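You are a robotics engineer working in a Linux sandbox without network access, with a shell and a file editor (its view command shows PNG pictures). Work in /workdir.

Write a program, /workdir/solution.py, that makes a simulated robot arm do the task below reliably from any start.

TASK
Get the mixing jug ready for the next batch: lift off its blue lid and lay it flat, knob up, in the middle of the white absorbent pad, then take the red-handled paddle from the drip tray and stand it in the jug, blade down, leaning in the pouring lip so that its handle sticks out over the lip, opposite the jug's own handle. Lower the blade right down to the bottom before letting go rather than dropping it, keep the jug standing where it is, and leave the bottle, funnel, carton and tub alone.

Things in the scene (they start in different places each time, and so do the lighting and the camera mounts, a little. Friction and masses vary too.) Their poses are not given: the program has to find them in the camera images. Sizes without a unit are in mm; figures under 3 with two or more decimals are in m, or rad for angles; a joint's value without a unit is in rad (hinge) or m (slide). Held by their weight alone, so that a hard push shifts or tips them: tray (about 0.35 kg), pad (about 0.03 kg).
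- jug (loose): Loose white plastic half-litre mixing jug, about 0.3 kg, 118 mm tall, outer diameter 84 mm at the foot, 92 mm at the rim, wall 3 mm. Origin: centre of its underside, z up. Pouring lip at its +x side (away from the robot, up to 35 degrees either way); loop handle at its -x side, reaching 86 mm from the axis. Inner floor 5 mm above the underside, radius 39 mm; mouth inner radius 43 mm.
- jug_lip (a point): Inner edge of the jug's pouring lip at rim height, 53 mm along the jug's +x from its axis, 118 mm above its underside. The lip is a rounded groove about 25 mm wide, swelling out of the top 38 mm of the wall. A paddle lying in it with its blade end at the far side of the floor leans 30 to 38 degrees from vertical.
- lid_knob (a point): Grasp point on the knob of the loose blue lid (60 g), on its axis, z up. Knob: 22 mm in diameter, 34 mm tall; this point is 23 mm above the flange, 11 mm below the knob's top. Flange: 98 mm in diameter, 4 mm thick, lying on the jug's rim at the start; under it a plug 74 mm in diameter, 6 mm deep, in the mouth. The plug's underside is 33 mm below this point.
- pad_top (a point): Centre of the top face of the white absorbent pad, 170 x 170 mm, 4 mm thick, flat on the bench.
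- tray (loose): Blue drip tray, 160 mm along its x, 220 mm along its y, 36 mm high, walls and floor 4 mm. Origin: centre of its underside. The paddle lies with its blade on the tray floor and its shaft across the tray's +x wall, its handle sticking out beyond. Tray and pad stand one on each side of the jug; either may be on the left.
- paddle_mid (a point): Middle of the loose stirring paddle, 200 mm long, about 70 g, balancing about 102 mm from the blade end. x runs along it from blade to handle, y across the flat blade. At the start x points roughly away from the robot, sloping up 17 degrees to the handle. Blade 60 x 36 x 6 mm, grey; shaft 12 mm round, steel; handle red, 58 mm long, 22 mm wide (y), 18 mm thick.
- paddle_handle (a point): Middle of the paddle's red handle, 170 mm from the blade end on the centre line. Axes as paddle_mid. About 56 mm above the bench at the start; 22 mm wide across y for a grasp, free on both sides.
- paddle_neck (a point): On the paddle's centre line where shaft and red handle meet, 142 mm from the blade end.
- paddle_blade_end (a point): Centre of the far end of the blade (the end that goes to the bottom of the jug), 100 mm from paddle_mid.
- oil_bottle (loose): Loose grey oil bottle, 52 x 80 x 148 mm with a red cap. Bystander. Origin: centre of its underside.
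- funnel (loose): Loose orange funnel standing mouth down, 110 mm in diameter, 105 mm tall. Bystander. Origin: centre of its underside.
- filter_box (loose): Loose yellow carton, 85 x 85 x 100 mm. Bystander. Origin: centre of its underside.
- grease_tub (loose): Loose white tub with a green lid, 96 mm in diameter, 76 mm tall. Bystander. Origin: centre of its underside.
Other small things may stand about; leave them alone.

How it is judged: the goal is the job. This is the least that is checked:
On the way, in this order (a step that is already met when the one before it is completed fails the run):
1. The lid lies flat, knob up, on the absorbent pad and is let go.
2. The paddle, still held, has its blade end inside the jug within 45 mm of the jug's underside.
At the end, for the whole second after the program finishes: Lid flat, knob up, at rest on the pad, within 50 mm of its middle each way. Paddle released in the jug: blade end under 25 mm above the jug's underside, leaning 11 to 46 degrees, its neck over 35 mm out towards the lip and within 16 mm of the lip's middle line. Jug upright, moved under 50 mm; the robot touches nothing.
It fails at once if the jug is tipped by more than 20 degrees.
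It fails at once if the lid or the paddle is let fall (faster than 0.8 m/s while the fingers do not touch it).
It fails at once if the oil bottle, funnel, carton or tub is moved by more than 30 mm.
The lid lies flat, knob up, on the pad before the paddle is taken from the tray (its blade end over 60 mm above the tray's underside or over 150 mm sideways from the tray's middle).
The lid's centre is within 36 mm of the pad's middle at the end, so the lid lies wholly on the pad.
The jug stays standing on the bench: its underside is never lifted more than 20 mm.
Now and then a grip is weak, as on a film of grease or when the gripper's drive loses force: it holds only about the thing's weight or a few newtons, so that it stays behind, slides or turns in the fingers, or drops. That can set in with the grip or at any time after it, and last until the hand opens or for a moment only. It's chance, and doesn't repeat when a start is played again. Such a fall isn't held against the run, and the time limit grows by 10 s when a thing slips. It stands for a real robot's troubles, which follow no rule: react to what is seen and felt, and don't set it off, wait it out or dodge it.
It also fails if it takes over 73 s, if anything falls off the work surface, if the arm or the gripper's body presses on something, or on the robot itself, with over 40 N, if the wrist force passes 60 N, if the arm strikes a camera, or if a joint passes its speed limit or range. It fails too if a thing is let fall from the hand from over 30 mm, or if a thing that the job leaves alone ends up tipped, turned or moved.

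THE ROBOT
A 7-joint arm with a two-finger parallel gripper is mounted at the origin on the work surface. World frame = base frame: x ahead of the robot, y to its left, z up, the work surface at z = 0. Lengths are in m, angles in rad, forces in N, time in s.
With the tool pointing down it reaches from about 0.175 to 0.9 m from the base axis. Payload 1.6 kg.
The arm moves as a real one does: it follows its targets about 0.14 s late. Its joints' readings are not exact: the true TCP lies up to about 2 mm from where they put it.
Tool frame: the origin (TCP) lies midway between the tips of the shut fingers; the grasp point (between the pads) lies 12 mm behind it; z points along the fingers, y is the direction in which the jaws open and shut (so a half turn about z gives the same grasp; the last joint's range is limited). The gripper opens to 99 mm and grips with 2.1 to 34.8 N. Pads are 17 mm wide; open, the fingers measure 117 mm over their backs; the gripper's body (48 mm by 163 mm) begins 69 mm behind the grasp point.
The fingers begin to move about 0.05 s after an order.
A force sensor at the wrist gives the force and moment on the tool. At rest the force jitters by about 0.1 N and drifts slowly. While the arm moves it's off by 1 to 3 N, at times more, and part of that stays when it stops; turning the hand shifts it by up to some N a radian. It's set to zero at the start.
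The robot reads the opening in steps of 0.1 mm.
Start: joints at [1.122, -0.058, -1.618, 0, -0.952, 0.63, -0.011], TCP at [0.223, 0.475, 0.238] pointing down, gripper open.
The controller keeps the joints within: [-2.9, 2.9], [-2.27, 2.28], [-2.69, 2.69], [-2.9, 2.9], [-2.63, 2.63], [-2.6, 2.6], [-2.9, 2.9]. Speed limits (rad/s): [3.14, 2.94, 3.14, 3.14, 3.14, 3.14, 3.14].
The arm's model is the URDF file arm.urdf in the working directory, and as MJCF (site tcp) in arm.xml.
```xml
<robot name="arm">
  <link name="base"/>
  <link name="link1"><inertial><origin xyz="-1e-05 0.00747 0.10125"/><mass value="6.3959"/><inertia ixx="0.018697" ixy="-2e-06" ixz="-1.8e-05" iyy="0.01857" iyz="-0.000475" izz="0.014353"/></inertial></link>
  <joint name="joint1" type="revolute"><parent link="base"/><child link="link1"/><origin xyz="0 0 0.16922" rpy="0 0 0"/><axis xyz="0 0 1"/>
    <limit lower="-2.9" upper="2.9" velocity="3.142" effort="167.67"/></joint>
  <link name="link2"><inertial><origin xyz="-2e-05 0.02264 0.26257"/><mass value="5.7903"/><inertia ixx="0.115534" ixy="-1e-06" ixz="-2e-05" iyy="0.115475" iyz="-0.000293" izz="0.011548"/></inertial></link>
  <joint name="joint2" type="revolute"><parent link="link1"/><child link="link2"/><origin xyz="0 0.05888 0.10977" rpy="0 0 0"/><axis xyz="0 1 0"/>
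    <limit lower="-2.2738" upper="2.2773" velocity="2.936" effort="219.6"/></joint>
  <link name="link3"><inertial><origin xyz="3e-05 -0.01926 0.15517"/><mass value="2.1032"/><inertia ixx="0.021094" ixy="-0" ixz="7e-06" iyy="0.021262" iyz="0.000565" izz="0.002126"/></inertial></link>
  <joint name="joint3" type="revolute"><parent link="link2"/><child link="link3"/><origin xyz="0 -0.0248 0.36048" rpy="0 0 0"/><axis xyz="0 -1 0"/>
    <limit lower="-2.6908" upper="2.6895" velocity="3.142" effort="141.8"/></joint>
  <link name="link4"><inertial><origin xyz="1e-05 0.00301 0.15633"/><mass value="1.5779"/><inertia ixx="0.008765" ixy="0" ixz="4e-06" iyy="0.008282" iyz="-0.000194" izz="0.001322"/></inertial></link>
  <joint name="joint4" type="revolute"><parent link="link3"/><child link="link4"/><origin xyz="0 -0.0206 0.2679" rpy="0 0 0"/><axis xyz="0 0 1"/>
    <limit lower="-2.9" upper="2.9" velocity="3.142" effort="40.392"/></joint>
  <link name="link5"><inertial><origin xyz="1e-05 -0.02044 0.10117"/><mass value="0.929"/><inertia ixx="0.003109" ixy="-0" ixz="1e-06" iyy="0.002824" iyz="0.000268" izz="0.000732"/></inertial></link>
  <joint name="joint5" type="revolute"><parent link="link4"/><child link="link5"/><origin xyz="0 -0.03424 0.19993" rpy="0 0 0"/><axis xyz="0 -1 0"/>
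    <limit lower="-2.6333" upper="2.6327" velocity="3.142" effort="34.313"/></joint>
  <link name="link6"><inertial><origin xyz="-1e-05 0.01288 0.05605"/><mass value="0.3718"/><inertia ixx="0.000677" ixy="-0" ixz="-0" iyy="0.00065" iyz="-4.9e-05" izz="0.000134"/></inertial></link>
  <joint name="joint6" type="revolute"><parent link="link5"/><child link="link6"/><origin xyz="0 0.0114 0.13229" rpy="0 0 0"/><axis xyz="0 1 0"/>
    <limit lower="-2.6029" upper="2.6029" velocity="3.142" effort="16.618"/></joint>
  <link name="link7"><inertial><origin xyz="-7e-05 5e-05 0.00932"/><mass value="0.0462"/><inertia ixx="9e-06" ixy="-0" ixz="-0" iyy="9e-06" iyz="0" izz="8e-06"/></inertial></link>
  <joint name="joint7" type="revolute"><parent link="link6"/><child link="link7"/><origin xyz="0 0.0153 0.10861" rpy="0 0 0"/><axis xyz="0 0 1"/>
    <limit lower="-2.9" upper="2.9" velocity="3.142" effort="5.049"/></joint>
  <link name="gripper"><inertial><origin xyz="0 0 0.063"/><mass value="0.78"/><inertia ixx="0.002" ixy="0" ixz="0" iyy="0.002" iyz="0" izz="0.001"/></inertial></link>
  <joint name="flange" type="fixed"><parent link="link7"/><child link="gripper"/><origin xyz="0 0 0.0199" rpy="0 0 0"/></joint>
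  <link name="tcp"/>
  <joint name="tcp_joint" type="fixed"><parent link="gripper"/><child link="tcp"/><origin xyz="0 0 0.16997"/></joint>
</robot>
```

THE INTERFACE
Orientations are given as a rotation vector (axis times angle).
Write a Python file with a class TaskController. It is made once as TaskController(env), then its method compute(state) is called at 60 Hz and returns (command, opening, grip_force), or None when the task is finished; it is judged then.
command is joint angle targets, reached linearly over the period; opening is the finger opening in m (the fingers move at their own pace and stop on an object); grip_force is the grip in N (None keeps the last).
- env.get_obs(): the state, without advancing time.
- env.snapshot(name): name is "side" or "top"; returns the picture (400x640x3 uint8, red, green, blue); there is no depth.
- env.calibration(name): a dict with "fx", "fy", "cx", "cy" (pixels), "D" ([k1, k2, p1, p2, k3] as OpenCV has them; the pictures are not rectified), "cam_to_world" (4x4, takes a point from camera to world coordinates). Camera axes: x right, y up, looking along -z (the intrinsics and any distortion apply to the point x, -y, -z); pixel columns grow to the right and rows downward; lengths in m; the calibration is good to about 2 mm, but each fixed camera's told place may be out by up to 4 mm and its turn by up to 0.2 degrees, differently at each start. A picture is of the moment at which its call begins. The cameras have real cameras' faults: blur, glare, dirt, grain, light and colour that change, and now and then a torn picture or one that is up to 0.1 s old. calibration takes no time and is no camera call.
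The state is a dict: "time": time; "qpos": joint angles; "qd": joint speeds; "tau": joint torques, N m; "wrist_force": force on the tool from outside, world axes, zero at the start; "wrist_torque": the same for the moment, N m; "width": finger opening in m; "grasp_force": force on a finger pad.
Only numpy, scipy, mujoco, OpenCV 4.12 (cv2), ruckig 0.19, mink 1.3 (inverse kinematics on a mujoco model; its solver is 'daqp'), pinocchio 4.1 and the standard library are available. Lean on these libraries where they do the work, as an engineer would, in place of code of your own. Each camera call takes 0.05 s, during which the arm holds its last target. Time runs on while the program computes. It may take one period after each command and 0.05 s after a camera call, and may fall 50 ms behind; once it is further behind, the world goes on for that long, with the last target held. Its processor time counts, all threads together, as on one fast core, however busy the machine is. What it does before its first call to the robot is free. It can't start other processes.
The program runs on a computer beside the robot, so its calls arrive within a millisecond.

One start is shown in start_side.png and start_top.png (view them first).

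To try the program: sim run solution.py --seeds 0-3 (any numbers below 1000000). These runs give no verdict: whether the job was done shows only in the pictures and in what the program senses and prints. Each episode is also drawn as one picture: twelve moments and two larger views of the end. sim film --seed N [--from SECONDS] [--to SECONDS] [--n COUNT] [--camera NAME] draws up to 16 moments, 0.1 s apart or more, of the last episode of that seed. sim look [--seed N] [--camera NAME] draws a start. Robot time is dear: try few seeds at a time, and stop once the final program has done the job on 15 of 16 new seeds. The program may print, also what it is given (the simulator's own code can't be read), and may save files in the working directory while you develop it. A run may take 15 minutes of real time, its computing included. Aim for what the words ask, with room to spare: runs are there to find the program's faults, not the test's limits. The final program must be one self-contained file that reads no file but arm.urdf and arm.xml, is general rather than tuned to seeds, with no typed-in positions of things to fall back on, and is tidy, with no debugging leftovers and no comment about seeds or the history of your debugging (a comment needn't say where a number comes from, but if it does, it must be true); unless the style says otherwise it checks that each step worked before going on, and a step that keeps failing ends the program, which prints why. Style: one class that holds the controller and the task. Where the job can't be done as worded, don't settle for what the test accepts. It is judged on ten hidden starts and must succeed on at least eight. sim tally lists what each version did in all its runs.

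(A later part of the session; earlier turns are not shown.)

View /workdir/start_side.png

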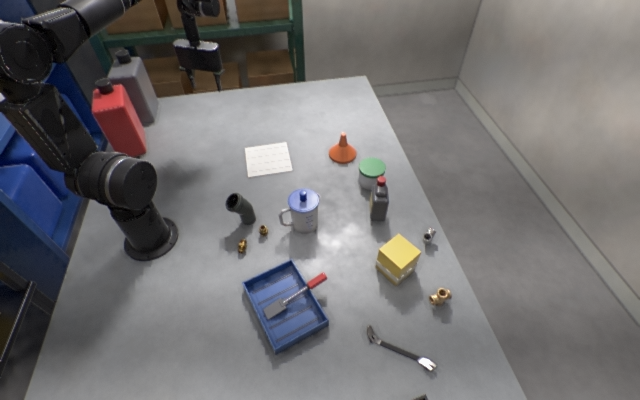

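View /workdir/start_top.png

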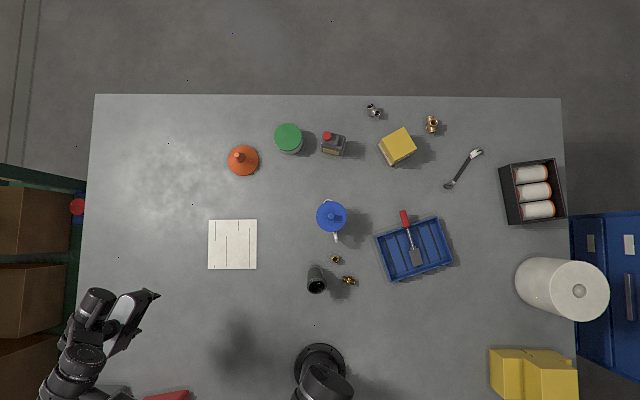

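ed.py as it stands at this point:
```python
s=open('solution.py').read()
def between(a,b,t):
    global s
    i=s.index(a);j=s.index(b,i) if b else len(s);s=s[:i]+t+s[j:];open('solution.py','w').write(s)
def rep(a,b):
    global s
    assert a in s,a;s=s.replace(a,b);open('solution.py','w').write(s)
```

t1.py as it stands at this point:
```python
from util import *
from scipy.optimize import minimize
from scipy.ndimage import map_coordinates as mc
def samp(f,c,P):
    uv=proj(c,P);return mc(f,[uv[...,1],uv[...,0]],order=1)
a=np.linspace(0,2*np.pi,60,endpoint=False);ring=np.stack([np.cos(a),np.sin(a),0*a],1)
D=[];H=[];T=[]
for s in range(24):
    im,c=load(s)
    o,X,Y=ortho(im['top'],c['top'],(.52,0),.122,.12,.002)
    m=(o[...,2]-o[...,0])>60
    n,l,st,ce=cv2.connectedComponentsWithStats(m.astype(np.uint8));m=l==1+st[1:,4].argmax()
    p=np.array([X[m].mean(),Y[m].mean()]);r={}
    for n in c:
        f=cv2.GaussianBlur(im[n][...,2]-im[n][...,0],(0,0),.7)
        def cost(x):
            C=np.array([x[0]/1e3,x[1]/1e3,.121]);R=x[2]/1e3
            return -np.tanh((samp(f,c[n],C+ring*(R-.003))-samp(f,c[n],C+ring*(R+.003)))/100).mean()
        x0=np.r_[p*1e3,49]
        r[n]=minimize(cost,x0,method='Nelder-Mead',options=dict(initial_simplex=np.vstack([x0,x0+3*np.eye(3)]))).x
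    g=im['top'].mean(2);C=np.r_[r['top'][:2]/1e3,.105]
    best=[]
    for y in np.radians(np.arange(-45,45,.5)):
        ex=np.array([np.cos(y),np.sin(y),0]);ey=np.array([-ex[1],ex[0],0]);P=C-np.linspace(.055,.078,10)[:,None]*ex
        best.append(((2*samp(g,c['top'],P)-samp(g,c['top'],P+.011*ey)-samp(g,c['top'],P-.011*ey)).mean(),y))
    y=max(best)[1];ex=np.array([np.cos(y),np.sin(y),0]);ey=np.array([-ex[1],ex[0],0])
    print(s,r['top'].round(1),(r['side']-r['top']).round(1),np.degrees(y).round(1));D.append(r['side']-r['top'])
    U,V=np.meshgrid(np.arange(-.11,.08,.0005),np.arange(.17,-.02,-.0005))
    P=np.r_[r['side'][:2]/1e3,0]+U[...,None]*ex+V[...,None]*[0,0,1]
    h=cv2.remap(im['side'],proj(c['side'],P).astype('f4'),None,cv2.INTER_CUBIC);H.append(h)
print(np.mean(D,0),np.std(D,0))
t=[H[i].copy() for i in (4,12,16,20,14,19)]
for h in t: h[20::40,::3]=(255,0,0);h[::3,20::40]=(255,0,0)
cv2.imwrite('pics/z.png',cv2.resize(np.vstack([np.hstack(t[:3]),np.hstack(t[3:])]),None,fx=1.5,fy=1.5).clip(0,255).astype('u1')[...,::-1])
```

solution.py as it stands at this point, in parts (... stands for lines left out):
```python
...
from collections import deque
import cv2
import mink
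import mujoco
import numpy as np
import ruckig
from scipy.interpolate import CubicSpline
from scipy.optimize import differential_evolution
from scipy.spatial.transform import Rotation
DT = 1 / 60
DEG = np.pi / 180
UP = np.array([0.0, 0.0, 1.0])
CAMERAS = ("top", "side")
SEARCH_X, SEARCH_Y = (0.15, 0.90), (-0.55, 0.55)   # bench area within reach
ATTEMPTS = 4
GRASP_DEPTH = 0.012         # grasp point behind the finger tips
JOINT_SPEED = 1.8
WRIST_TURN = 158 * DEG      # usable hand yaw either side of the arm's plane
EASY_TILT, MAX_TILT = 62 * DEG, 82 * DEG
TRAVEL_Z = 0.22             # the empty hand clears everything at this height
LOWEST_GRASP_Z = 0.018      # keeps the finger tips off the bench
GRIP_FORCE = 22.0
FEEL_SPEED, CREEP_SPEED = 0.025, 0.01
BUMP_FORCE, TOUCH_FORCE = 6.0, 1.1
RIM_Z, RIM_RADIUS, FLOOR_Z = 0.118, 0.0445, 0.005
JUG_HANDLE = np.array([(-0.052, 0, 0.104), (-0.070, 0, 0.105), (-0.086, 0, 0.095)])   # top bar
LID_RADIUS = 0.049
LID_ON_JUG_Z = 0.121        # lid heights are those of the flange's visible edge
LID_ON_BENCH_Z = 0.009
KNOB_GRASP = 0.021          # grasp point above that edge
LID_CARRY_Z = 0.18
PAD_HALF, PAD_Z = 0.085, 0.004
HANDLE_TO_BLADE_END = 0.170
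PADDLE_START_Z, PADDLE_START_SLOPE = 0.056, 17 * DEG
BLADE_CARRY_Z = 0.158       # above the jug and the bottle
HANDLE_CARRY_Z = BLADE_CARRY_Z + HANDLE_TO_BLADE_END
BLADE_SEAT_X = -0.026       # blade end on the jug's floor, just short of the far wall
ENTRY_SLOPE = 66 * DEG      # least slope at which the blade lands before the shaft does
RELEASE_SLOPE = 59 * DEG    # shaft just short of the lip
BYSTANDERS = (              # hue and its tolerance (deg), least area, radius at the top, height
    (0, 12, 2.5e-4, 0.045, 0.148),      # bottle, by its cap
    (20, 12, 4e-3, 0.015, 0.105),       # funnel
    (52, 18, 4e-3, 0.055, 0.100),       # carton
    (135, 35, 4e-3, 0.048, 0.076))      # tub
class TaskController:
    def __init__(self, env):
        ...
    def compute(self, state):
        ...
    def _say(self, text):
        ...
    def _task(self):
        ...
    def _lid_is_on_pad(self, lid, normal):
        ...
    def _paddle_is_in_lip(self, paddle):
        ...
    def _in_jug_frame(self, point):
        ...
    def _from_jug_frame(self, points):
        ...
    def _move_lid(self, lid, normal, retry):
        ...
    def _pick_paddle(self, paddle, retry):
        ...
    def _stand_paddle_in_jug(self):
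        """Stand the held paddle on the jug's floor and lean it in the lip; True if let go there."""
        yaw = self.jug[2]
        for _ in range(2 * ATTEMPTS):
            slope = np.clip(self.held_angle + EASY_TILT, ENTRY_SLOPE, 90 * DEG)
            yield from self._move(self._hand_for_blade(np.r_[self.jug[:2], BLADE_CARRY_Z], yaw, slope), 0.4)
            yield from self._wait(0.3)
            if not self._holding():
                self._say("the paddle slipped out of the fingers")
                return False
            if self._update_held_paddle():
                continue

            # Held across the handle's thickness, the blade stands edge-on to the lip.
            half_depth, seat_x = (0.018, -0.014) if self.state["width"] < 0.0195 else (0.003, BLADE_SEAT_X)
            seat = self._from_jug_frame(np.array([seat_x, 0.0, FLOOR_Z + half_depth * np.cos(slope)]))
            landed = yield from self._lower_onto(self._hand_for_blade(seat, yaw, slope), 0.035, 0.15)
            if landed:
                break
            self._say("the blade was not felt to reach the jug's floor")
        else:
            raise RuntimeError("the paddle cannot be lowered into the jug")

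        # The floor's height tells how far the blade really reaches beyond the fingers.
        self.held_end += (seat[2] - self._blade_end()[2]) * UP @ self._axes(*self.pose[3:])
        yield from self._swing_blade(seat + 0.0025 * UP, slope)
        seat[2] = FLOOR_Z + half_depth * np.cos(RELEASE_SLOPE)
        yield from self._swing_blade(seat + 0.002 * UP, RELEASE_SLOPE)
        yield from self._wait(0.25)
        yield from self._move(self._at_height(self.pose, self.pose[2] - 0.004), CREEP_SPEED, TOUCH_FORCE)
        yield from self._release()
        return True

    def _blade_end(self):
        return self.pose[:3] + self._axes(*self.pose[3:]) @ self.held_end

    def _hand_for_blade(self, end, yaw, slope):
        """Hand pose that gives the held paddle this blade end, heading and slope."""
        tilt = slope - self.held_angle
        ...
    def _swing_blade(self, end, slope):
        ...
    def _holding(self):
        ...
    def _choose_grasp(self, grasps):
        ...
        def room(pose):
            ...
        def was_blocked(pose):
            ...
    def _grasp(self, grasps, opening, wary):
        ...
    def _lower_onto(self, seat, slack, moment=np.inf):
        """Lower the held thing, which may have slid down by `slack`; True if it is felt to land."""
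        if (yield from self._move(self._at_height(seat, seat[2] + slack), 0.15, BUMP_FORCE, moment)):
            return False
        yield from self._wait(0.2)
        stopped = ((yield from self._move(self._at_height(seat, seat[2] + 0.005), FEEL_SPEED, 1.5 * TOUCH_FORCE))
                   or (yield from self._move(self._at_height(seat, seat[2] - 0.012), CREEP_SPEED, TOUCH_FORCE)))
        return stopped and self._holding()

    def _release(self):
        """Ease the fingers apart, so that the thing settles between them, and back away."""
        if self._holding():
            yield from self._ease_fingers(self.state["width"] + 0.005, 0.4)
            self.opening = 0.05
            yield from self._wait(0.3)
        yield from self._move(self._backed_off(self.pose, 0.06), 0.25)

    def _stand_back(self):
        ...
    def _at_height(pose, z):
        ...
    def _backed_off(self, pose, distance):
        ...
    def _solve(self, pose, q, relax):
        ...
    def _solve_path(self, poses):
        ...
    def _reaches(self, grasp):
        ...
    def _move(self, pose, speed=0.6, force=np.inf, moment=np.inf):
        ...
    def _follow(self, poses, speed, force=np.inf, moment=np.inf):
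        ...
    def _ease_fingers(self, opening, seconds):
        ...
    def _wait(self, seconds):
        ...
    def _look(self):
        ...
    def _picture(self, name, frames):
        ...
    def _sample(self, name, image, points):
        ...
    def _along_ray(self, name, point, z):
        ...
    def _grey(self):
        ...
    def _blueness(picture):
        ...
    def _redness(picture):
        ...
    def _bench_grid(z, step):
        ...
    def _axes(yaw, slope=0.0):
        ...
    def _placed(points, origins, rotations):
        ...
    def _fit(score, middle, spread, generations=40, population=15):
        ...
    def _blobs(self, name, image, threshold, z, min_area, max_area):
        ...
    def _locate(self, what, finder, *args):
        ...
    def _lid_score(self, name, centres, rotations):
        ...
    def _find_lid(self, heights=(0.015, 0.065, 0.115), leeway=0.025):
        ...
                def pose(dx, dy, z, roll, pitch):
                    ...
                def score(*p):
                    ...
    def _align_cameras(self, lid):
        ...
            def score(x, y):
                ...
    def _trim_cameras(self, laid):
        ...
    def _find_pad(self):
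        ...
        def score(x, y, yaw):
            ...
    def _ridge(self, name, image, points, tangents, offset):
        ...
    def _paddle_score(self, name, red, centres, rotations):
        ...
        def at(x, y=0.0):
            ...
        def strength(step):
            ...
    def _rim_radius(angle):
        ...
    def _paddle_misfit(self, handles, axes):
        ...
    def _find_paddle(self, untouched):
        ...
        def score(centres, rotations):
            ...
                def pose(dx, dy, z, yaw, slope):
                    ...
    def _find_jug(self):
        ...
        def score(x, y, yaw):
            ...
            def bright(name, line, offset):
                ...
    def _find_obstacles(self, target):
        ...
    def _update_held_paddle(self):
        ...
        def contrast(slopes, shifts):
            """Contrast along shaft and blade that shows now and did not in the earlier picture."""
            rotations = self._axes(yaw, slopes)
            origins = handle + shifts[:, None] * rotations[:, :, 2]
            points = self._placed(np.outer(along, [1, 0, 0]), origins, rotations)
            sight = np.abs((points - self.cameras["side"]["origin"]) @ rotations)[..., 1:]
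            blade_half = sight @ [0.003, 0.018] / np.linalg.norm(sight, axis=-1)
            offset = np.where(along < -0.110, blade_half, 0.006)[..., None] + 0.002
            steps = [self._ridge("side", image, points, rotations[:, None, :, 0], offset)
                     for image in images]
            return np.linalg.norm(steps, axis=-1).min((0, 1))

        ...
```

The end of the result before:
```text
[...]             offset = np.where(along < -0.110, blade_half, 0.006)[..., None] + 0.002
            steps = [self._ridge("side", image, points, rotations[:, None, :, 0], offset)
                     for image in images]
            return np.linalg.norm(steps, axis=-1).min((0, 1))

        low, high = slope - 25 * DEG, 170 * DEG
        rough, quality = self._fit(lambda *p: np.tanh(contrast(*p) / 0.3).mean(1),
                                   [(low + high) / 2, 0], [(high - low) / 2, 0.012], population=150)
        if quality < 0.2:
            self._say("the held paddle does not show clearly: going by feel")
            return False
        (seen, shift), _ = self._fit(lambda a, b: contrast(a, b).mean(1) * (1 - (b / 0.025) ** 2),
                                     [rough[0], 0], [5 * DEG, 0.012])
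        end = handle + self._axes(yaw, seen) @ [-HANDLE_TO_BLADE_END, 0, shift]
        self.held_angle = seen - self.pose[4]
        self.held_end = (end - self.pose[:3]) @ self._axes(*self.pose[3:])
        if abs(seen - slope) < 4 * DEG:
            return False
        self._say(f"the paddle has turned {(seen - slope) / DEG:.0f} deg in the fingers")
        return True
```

```bash
cd /workdir; python3 - <<'E'
from ed import *
between("            # Held across the handle's","            seat = self._from_jug",'''            half_depth = self._blade_half_section()[0]
            seat_x = min(BLADE_SEAT_X + half_depth, -0.014)
''')
rep("BLADE_SEAT_X = -0.026       # blade end on the jug's floor, just short of the far wall","BLADE_SEAT_X = -0.029       # the blade's far edge on the jug's floor, just short of the wall")
rep("    def _blade_end(",'''    def _blade_half_section(self):
        """Half sizes of the held blade along and across the pads, by the way its handle is gripped."""
        return (0.018, 0.003) if self.state["width"] < 0.0195 else (0.003, 0.018)

    def _blade_end(''')
rep("sight @ [0.003, 0.018]","sight @ self._blade_half_section()")
between("        stopped = ((yield","\n    def _release",'''        if (yield from self._move(self._at_height(seat, seat[2] + 0.005), FEEL_SPEED, 1.5 * TOUCH_FORCE)):
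            # An early touch counts only if it is felt again at creeping speed.
            yield from self._move(self._at_height(seat, self.pose[2] + 0.002), FEEL_SPEED)
            yield from self._wait(0.3)
        touched = yield from self._move(self._at_height(seat, seat[2] - 0.012), CREEP_SPEED, TOUCH_FORCE)
        return touched and self._holding()
''')
E
sed -n '/def _pick_paddle/,/def _fit/p' solution.py; awk 'length>110' solution.py; sim run solution.py --seeds 1000-1007 | tee f1.log | grep -v "printed\|0.0 s\] lid"
```

```text
    def _pick_paddle(self, paddle, retry):
        """Take the paddle by its handle and lift it clear; True if it came along."""
        handle, yaw, slope = paddle[:3], paddle[3], paddle[4]
        axis = self._axes(yaw, slope)[:, 0]
        end = handle - HANDLE_TO_BLADE_END * axis
        in_jug = slope > 40 * DEG and np.linalg.norm(end[:2] - self.jug[:2]) < 0.06
        facing = np.arctan2(handle[1], handle[0])
        turn = (yaw - facing + np.pi) % (2 * np.pi) - np.pi
        if in_jug and abs(turn) > 90 * DEG:
            turn, slope = turn - np.copysign(np.pi, turn), np.pi - slope

        # Tilting the hand back now leaves it room to tilt forward until the paddle hangs.
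        tilts = [max(slope - 90 * DEG, 0.0)] if in_jug else [-24 * DEG, -12 * DEG, 0.0]
        yaws = facing + np.clip(turn + np.array([0, 15, -15]) * DEG, -WRIST_TURN, WRIST_TURN)
        spots = [handle + shift * axis for shift in (0.0, 0.007, -0.007, 0.014, -0.012)]
        grasps = [np.r_[spot[:2], max(spot[2], LOWEST_GRASP_Z), heading, tilt]
                  for heading in yaws for tilt in tilts for spot in spots
                  if tilt + ENTRY_SLOPE - slope < MAX_TILT]
        if not grasps:
            raise RuntimeError("the paddle lies too steeply blade up to be stood in the jug")
        if not (yield from self._grasp(grasps, 0.044, retry)):
            return False
        self.held_angle = slope - self.pose[4]
        self.held_end = ((handle - self.pose[:3]) @ self._axes(*self.pose[3:]) * [1, 0, 1]
                         - HANDLE_TO_BLADE_END * self._axes(0.0, self.held_angle)[:, 0])

        if in_jug:
            yield from self._swing_blade(np.r_[self.jug[:2], 0.04], 90 * DEG)
            yield from self._swing_blade(np.r_[self.jug[:2], BLADE_CARRY_Z], 90 * DEG)
        else:
            tilt = 15 * DEG if abs(turn) < 90 * DEG else 0.0
            yield from self._move(np.r_[self.pose[:2], HANDLE_CARRY_Z, self.pose[3], tilt], 0.4)
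        if not self._holding():
            self._say("the paddle slipped out of the fingers")
        return self._holding()

    def _stand_paddle_in_jug(self):
        """Stand the held paddle on the jug's floor and lean it in the lip; True if let go there."""
        yaw = self.jug[2]
        for _ in range(2 * ATTEMPTS):
            slope = np.clip(self.held_angle + EASY_TILT, ENTRY_SLOPE, 90 * DEG)
            yield from self._move(self._hand_for_blade(np.r_[self.jug[:2], BLADE_CARRY_Z], yaw, slope), 0.4)
            yield from self._wait(0.3)
            if not self._holding():
                self._say("the paddle slipped out of the fingers")
                return False
            if self._update_held_paddle():
                continue

            half_depth = self._blade_half_section()[0]
            seat_x = min(BLADE_SEAT_X + half_depth, -0.014)
            seat = self._from_jug_frame(np.array([seat_x, 0.0, FLOOR_Z + half_depth * np.cos(slope)]))
            landed = yield from self._lower_onto(self._hand_for_blade(seat, yaw, slope), 0.035, 0.15)
            if landed:
                break
            self._say("the blade was not felt to reach the jug's floor")
        else:
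            raise RuntimeError("the paddle cannot be lowered into the jug")

        # The floor's height tells how far the blade really reaches beyond the fingers.
        self.held_end += (seat[2] - self._blade_end()[2]) * UP @ self._axes(*self.pose[3:])
        yield from self._swing_blade(seat + 0.0025 * UP, slope)
        seat[2] = FLOOR_Z + half_depth * np.cos(RELEASE_SLOPE)
        yield from self._swing_blade(seat + 0.002 * UP, RELEASE_SLOPE)
        yield from self._wait(0.25)
        yield from self._move(self._at_height(self.pose, self.pose[2] - 0.004), CREEP_SPEED, TOUCH_FORCE)
        yield from self._release()
        return True

    def _blade_half_section(self):
        """Half sizes of the held blade along and across the pads, by the way its handle is gripped."""
        return (0.018, 0.003) if self.state["width"] < 0.0195 else (0.003, 0.018)

    def _blade_end(self):
        return self.pose[:3] + self._axes(*self.pose[3:]) @ self.held_end

    def _hand_for_blade(self, end, yaw, slope):
        """Hand pose that gives the held paddle this blade end, heading and slope."""
        tilt = slope - self.held_angle
        return np.r_[end - self._axes(yaw, tilt) @ self.held_end, yaw, tilt]

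    def _swing_blade(self, end, slope):
        """Take the blade's end straight to `end` while the paddle turns to `slope`."""
        start = np.r_[self._blade_end(), self.pose[4] + self.held_angle]
        yield from self._follow([self._hand_for_blade(p[:3], self.pose[3], p[3])
                                 for p in np.linspace(start, np.r_[end, slope], 12)], 0.08)

    # -------------------------------------------------------------- handling

    def _holding(self):
        return self.opening == 0 and 0.014 < self.state["width"] < 0.030

    def _choose_grasp(self, grasps):
        """The first reachable grasp with ample room for the gripper's body, else the roomiest."""
        obstacles = self._find_obstacles(grasps[0][:3])

        def room(pose):
            x, y, z = ((obstacles - pose[:3]) @ self._axes(*pose[3:])).T
            beside = np.hypot(np.maximum(abs(x) - 0.009, 0), np.maximum(abs(y) - 0.067, 0)) - 0.015
            return min(np.maximum(beside, 0.069 - z).min(), 0.012)

        def was_blocked(pose):
            return any(np.all(abs(pose - other) < [0.012, 0.012, 0.012, 0.15, 0.15])
                       for other in self.blocked)

        for grasp in sorted(grasps, key=room, reverse=True):
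            if room(grasp) > -0.005 and not was_blocked(grasp) and self._reaches(grasp):
                return grasp
        raise RuntimeError("the gripper has no room to take hold without knocking something")

    def _grasp(self, grasps, opening, wary):
        """Take one of the grasps, feeling the way down if `wary`; True if it holds."""
        grasp = self._choose_grasp(grasps)
        self.opening = opening
        yield from self._move(self._at_height(grasp, TRAVEL_Z))
        ready = self._at_height(grasp, max(grasp[2] + 0.035, 0.11))
        if not (yield from self._move(ready, 0.15 if wary else 0.3, BUMP_FORCE)):
            yield from self._move(grasp, 0.04 if wary else 0.12, BUMP_FORCE)
        if self.pose[2] > grasp[2] + 0.006:
            self.blocked.append(grasp)
        else:
            yield from self._wait(0.2)
            for _ in range(ATTEMPTS):
                yield from self._ease_fingers(0.016, 0.4)
                self.opening = 0.0
                yield from self._wait(0.25)
                if not self._holding():
                    break
                if self.state["grasp_force"] > GRIP_FORCE / 2:
                    return True
                self._say("the grip is weak: taking hold again")
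                self.opening = opening
                yield from self._wait(0.4)
        self._say("the grasp failed")
        self.opening = opening
        yield from self._wait(0.3)
        return False

    def _lower_onto(self, seat, slack, moment=np.inf):
        """Lower the held thing, which may have slid down by `slack`; True if it is felt to land."""
        if (yield from self._move(self._at_height(seat, seat[2] + slack), 0.15, BUMP_FORCE, moment)):
            return False
        yield from self._wait(0.2)
        if (yield from self._move(self._at_height(seat, seat[2] + 0.005), FEEL_SPEED, 1.5 * TOUCH_FORCE)):
            # An early touch counts only if it is felt again at creeping speed.
            yield from self._move(self._at_height(seat, self.pose[2] + 0.002), FEEL_SPEED)
            yield from self._wait(0.3)
        touched = yield from self._move(self._at_height(seat, seat[2] - 0.012), CREEP_SPEED, TOUCH_FORCE)
        return touched and self._holding()

    def _release(self):
        """Ease the fingers apart, so that the thing settles between them, and back away."""
        if self._holding():
            yield from self._ease_fingers(self.state["width"] + 0.005, 0.4)
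            self.opening = 0.05
            yield from self._wait(0.3)
        yield from self._move(self._backed_off(self.pose, 0.06), 0.25)

    def _stand_back(self):
        """Leave both cameras a clear view."""
        if self.pose[2] < TRAVEL_Z:
            yield from self._move(self._at_height(self.pose, TRAVEL_Z))
        yield from self._move(self.home)

    # ---------------------------------------------------------------- motion

    @staticmethod
    def _at_height(pose, z):
        return np.r_[pose[:2], z, pose[3:]]

    def _backed_off(self, pose, distance):
        return np.r_[pose[:3] + distance * self._axes(*pose[3:])[:, 2], pose[3:]]

    def _solve(self, pose, q, relax):
        """Joint angles for a hand pose, continuing from q and easing towards the start posture."""
        rotation = self._axes(*pose[3:]) * [-1, 1, -1]
        self.tcp_task.set_target(mink.SE3.from_rotation_and_translation(
            mink.SO3.from_matrix(rotation), pose[:3] + GRASP_DEPTH * rotation[:, 2]))
        self.arm.update(q)
        self.posture_task.set_target(q + relax * (self.rest - q))
        for _ in range(20):
            step = mink.solve_ik(self.arm, [self.tcp_task, self.posture_task], 1.0, "daqp",
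                                 limits=self.joint_limits)
            self.arm.integrate_inplace(step, 1.0)
            if np.linalg.norm(self.tcp_task.compute_error(self.arm)) < 1e-4:
                return self.arm.q
            self.posture_task.set_target(self.arm.q)
        raise RuntimeError(f"the arm cannot reach {np.round(pose, 3)}")

    def _solve_path(self, poses):
        joints = [self.q]
        relax = min(0.3, 2 * np.linalg.norm(poses[1] - poses[0]))
        for pose in poses[1:]:
            joints.append(self._solve(pose, joints[-1], relax))
        return joints

    def _reaches(self, grasp):
        try:
            self._solve_path([*np.linspace(self.pose, self._at_height(grasp, TRAVEL_Z), 12), grasp])
        except RuntimeError:
            return False
        return True

    def _move(self, pose, speed=0.6, force=np.inf, moment=np.inf):
        return (yield from self._follow(np.linspace(self.pose, pose, 12), speed, force, moment))

    def _follow(self, poses, speed, force=np.inf, moment=np.inf):
        """Pass through the poses; True if stopped by that change of wrist force or moment."""
        knots = np.linspace(0, 1, len(poses))
        joint_path, pose_path = CubicSpline(knots, self._solve_path(poses)), CubicSpline(knots, poses)
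        length = np.linalg.norm(pose_path(knots, 1)[:, :3], axis=1).max() + 1e-4
        swing = np.abs(joint_path(knots, 1)).max() + 1e-4
        plan, timing = ruckig.InputParameter(1), ruckig.Trajectory(1)
        plan.current_position, plan.target_position = [0.0], [1.0]
        plan.max_velocity = [min(speed / length, JOINT_SPEED / swing)]
        plan.max_acceleration = [min(1.5 / length, 5.0 / swing)]
        plan.max_jerk = [8 * plan.max_acceleration[0]]
        ruckig.Ruckig(1).calculate(plan, timing)

        free = np.mean(self.wrenches, 0)
        for t in np.arange(DT, timing.duration + DT, DT):
            s = timing.at_time(t)[0][0]
            self.q, self.pose = joint_path(s), pose_path(s)
            yield
            felt = (self.wrenches[-1] + self.wrenches[-2]) / 2 - free
            if np.linalg.norm(felt[:3]) > force or np.linalg.norm(felt[3:]) > moment:
                # The arm trails its targets: go back to where it really is.
                passed = np.linspace(0, s, 200)
                s = passed[np.linalg.norm(joint_path(passed) - self.state["qpos"], axis=1).argmin()]
                self.q, self.pose = joint_path(s), pose_path(s)
                yield from self._wait(0.2)
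                return True
        return False

    def _ease_fingers(self, opening, seconds):
        for value in np.linspace(self.state["width"] - 0.001, opening, round(seconds / DT)):
            self.opening = value
            yield

    def _wait(self, seconds):
        for _ in range(round(seconds / DT)):
            yield

    # ---------------------------------------------------------------- vision

    def _look(self):
        self.pictures = {name: self._picture(name, 5) for name in CAMERAS}

    def _picture(self, name, frames):
        """Median of some frames, rectified and scaled so that the bench is about (1, 1, 1)."""
        raw = np.median([self.env.snapshot(name) for _ in range(frames)], axis=0)
        picture = cv2.remap(raw.astype(np.float32), *self.cameras[name]["rectify"], cv2.INTER_CUBIC)
        picture = cv2.GaussianBlur(picture, (0, 0), 0.6)
        return picture / np.median(self._sample(name, picture, self._bench_grid(0.0, 0.02)), (0, 1))

    def _sample(self, name, image, points):
        """Values of one camera's image at world points (..., 3)."""
        camera = self.cameras[name]
        p = (points - camera["origin"]) @ camera["matrix"].T
        pixels = (p[..., :2] / p[..., 2:]).astype(np.float32).reshape(-1, p.shape[-2], 2)
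        values = cv2.remap(image, pixels, None, cv2.INTER_LINEAR, borderMode=cv2.BORDER_REPLICATE)
        return values.reshape(p.shape[:-1] + image.shape[2:])

    def _along_ray(self, name, point, z):
        """The points at heights z that a camera sees in line with `point`."""
        origin = self.cameras[name]["origin"]
        return origin + np.multiply.outer((z - origin[2]) / (point[2] - origin[2]), point - origin)

    def _grey(self):
        return {name: cv2.cvtColor(p, cv2.COLOR_RGB2GRAY) for name, p in self.pictures.items()}

    @staticmethod
    def _blueness(picture):
        return picture[..., 2] - picture[..., 0]

    @staticmethod
    def _redness(picture):
        """High on red, but not on orange or yellow."""
        red, green, blue = np.moveaxis(picture, -1, 0)
        return np.maximum(red - green - 2 * np.maximum(green - blue, 0), 0)

    @staticmethod
    def _bench_grid(z, step):
        x, y = np.meshgrid(np.arange(*SEARCH_X, step), np.arange(*SEARCH_Y, step), indexing="ij")
        return np.stack([x, y, np.full_like(x, z)], -1)

    @staticmethod
    def _axes(yaw, slope=0.0):
        """Rotation(s) whose x axis has that heading and slope and whose y axis is level."""
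        angles = np.stack(np.broadcast_arrays(yaw, -slope), -1)
        return Rotation.from_euler("ZY", angles).as_matrix()

    @staticmethod
    def _placed(points, origins, rotations):
        """Model points (m, 3) at each of n poses: (n, m, 3)."""
        return origins[:, None] + points @ rotations.transpose(0, 2, 1)

    @staticmethod
    def _fit(score, middle, spread, generations=40, population=15):
seed 1000: ran (31.74 s, 1.76 s of it while the program computed)
  peaks (forces smoothed over 0.04 s; joint_speed as a share of its limit): {'wrist_N': 3.77, 'joint_speed': 0.57}
    [12.8 s] lid: 1 mm from the pad's middle, 12 mm up, 2 deg from level
    [29.0 s] lid: 0 mm from the pad's middle, 12 mm up, 1 deg from level
    [29.0 s] paddle's handle: 66 mm out, 2 mm off the lip's line, 147 mm up, leaning 36 deg
    [29.0 s] done
seed 1001: ran (32.36 s, 1.82 s of it while the program computed)
  peaks (forces smoothed over 0.04 s; joint_speed as a share of its limit): {'wrist_N': 8.86, 'joint_speed': 0.56}
    [12.1 s] lid: 1 mm from the pad's middle, 13 mm up, 0 deg from level
    [29.7 s] lid: 2 mm from the pad's middle, 13 mm up, 1 deg from level
    [29.7 s] paddle's handle: 67 mm out, 1 mm off the lip's line, 144 mm up, leaning 36 deg
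    [29.7 s] done
seed 1002: ran (34.03 s, 1.8 s of it while the program computed)
  peaks (forces smoothed over 0.04 s; joint_speed as a share of its limit): {'wrist_N': 10.49, 'joint_speed': 0.53}
    [11.3 s] lid: 4 mm from the pad's middle, 9 mm up, 0 deg from level
    [16.9 s] the grip is weak: taking hold again
    [31.4 s] lid: 4 mm from the pad's middle, 10 mm up, 1 deg from level
    [31.4 s] paddle's handle: 65 mm out, 1 mm off the lip's line, 148 mm up, leaning 36 deg
    [31.4 s] done
seed 1003: ran (32.5 s, 1.72 s of it while the program computed)
  peaks (forces smoothed over 0.04 s; joint_speed as a share of its limit): {'wrist_N': 7.96, 'joint_speed': 0.55}
    [12.0 s] lid: 1 mm from the pad's middle, 11 mm up, 3 deg from level
    [29.8 s] lid: 0 mm from the pad's middle, 11 mm up, 3 deg from level
    [29.8 s] paddle's handle: 65 mm out, 2 mm off the lip's line, 143 mm up, leaning 36 deg
    [29.8 s] done
seed 1004: ran (34.13 s, 1.78 s of it while the program computed)
  peaks (forces smoothed over 0.04 s; joint_speed as a share of its limit): {'wrist_N': 8.72, 'joint_speed': 0.5}
    [12.8 s] lid: 4 mm from the pad's middle, 11 mm up, 0 deg from level
    [17.4 s] the grip is weak: taking hold again
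    [31.5 s] lid: 4 mm from the pad's middle, 10 mm up, 2 deg from level
    [31.5 s] paddle's handle: 65 mm out, 1 mm off the lip's line, 146 mm up, leaning 36 deg
    [31.5 s] done
seed 1005: ran (32.97 s, 1.81 s of it while the program computed)
  peaks (forces smoothed over 0.04 s; joint_speed as a share of its limit): {'wrist_N': 8.91, 'joint_speed': 0.54}
    [11.7 s] lid: 0 mm from the pad's middle, 12 mm up, 3 deg from level
    [30.3 s] lid: 1 mm from the pad's middle, 11 mm up, 2 deg from level
    [30.3 s] paddle's handle: 65 mm out, 1 mm off the lip's line, 147 mm up, leaning 36 deg
    [30.3 s] done
seed 1006: ran (32.21 s, 1.88 s of it while the program computed)
  peaks (forces smoothed over 0.04 s; joint_speed as a share of its limit): {'wrist_N': 8.38, 'joint_speed': 0.53}
    [13.0 s] lid: 3 mm from the pad's middle, 14 mm up, 1 deg from level
    [29.5 s] lid: 3 mm from the pad's middle, 14 mm up, 2 deg from level
    [29.5 s] paddle's handle: 66 mm out, 1 mm off the lip's line, 148 mm up, leaning 36 deg
    [29.5 s] done
seed 1007: ran (31.94 s, 1.74 s of it while the program computed)
  peaks (forces smoothed over 0.04 s; joint_speed as a share of its limit): {'wrist_N': 8.94, 'joint_speed': 0.53}
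    [12.9 s] lid: 4 mm from the pad's middle, 13 mm up, 1 deg from level
    [29.3 s] lid: 4 mm from the pad's middle, 13 mm up, 1 deg from level
    [29.3 s] paddle's handle: 66 mm out, 2 mm off the lip's line, 148 mm up, leaning 36 deg
    [29.3 s] done
seed 1000 drawn, picture: /workdir/pics/film_90_1000.png
seed 1001 drawn, picture: /workdir/pics/film_90_1001.png
seed 1002 drawn, picture: /workdir/pics/film_90_1002.png
seed 1003 drawn, picture: /workdir/pics/film_90_1003.png
seed 1004 drawn, picture: /workdir/pics/film_90_1004.png
seed 1005 drawn, picture: /workdir/pics/film_90_1005.png
seed 1006 drawn, picture: /workdir/pics/film_90_1006.png
seed 1007 drawn, picture: /workdir/pics/film_90_1007.png
8 run
```

```bash
cd /workdir; sim run solution.py --seeds 1008-1015 | tee f2.log | grep -v "printed\| 0.0 s\] lid\|drawn"; python3 - <<'E'
import cv2,glob,numpy as np
A=[]
for s in range(1000,1016):
    im=cv2.imread(sorted(glob.glob(f'pics/film_*_{s}.png'))[-1])[675:]
    t=np.hstack([im[115:350,140:460],im[130:420,790:1060][:235*0+290]  [:290] if 0 else cv2.resize(im[130:420,790:1060],(219,235))]);cv2.putText(t,str(s),(4,16),0,.5,(255,255,255));A.append(t)
cv2.imwrite('pics/z.png',np.vstack([np.hstack(A[i:i+4]) for i in range(0,16,4)]))
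E
sim tally | tail -20
```

View /workdir/pics/z.png

```text
seed 1008: ran (31.87 s, 1.97 s of it while the program computed)
  peaks (forces smoothed over 0.04 s; joint_speed as a share of its limit): {'wrist_N': 8.64, 'joint_speed': 0.54}
    [11.8 s] lid: 5 mm from the pad's middle, 12 mm up, 1 deg from level
    [29.1 s] lid: 5 mm from the pad's middle, 11 mm up, 1 deg from level
    [29.1 s] paddle's handle: 66 mm out, 1 mm off the lip's line, 148 mm up, leaning 36 deg
    [29.1 s] done
seed 1009: ran (33.77 s, 1.98 s of it while the program computed)
  peaks (forces smoothed over 0.04 s; joint_speed as a share of its limit): {'wrist_N': 8.57, 'joint_speed': 0.57}
    [11.9 s] lid: 2 mm from the pad's middle, 14 mm up, 1 deg from level
    [31.0 s] lid: 2 mm from the pad's middle, 13 mm up, 1 deg from level
    [31.0 s] paddle's handle: 66 mm out, 0 mm off the lip's line, 146 mm up, leaning 36 deg
    [31.0 s] done
seed 1010: ran (32.58 s, 1.8 s of it while the program computed)
  peaks (forces smoothed over 0.04 s; joint_speed as a share of its limit): {'wrist_N': 8.62, 'joint_speed': 0.56}
    [12.8 s] lid: 0 mm from the pad's middle, 11 mm up, 7 deg from level
    [30.0 s] lid: 1 mm from the pad's middle, 12 mm up, 7 deg from level
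    [30.0 s] paddle's handle: 66 mm out, 0 mm off the lip's line, 146 mm up, leaning 37 deg
    [30.0 s] done
seed 1011: ran (34.18 s, 2.08 s of it while the program computed)
  peaks (forces smoothed over 0.04 s; joint_speed as a share of its limit): {'wrist_N': 8.48, 'joint_speed': 0.52}
    [12.9 s] lid: 1 mm from the pad's middle, 14 mm up, 1 deg from level
    [21.7 s] the blade was not felt to reach the jug's floor
    [31.5 s] lid: 1 mm from the pad's middle, 14 mm up, 0 deg from level
    [31.5 s] paddle's handle: 66 mm out, -0 mm off the lip's line, 148 mm up, leaning 36 deg
    [31.5 s] done
seed 1012: ran (32.86 s, 2.21 s of it while the program computed)
  peaks (forces smoothed over 0.04 s; joint_speed as a share of its limit): {'wrist_N': 8.46, 'joint_speed': 0.57}
    [13.0 s] lid: 2 mm from the pad's middle, 10 mm up, 1 deg from level
    [21.3 s] the paddle has turned 5 deg in the fingers
    [22.4 s] the paddle has turned -7 deg in the fingers
    [25.0 s] the blade was not felt to reach the jug's floor
    [26.0 s] the paddle has turned -11 deg in the fingers
    [27.3 s] the paddle has turned 9 deg in the fingers
    [28.7 s] the paddle has turned -10 deg in the fingers
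    [29.9 s] the paddle has turned 10 deg in the fingers
    [31.2 s] the paddle has turned -9 deg in the fingers
    [31.2 s] giving up: the paddle cannot be lowered into the jug
seed 1013: ran (33.97 s, 1.72 s of it while the program computed)
  peaks (forces smoothed over 0.04 s; joint_speed as a share of its limit): {'wrist_N': 8.08, 'joint_speed': 0.56}
    [12.1 s] lid: 1 mm from the pad's middle, 7 mm up, 1 deg from level
    [31.3 s] lid: 0 mm from the pad's middle, 6 mm up, 2 deg from level
    [31.3 s] paddle's handle: 66 mm out, 0 mm off the lip's line, 146 mm up, leaning 36 deg
    [31.3 s] done
seed 1014: ran (31.87 s, 1.84 s of it while the program computed)
  peaks (forces smoothed over 0.04 s; joint_speed as a share of its limit): {'wrist_N': 8.44, 'joint_speed': 0.52}
    [11.9 s] lid: 1 mm from the pad's middle, 12 mm up, 4 deg from level
    [29.1 s] lid: 1 mm from the pad's middle, 11 mm up, 4 deg from level
    [29.1 s] paddle's handle: 66 mm out, -0 mm off the lip's line, 146 mm up, leaning 36 deg
    [29.1 s] done
seed 1015: ran (33.5 s, 1.7 s of it while the program computed)
  peaks (forces smoothed over 0.04 s; joint_speed as a share of its limit): {'wrist_N': 8.79, 'joint_speed': 0.55}
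    [ 4.0 s] the grip is weak: taking hold again
    [12.9 s] lid: 3 mm from the pad's middle, 12 mm up, 2 deg from level
    [30.9 s] lid: 4 mm from the pad's middle, 12 mm up, 1 deg from level
    [30.9 s] paddle's handle: 66 mm out, 1 mm off the lip's line, 148 mm up, leaning 36 deg
    [30.9 s] done
8 run
version 1, grab.py: 2 runs, on seeds 0-1; peak wrist force 0 N, highest fall 0 mm, largest shift of a thing to be left alone 0 mm
version 2, grab.py: 52 runs, on seeds 2-53; peak wrist force 0 N, highest fall 0 mm, largest shift of a thing to be left alone 0 mm
version 3, dev.py: 2 runs, on seeds 0-1; peak wrist force 10 N, highest fall 2 mm, largest shift of a thing to be left alone 7 mm
version 4, dev.py: 4 runs, on seeds 0,2,5,11; peak wrist force 9 N, highest fall 0 mm, largest shift of a thing to be left alone 1 mm
version 5, dev.py: 6 runs, on seeds 3-4,6-9; peak wrist force 9 N, highest fall 0 mm, largest shift of a thing to be left alone 0 mm
version 6, dev.py: 6 runs, on seeds 10,12-14,17,20; peak wrist force 36 N, highest fall 117 mm, largest shift of a thing to be left alone 8 mm
version 7, dev.py: 6 runs, on seeds 13-14,16,21,31,40; peak wrist force 9 N, highest fall 123 mm, largest shift of a thing to be left alone 6 mm
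version 8, dev.py: 4 runs, on seeds 13-14,21-22; peak wrist force 10 N, highest fall 139 mm, largest shift of a thing to be left alone 5 mm
version 9, solution.py as it stands: 16 runs, on seeds 1000-1015; peak wrist force 10 N, highest fall 0 mm, largest shift of a thing to be left alone 12 mm
```

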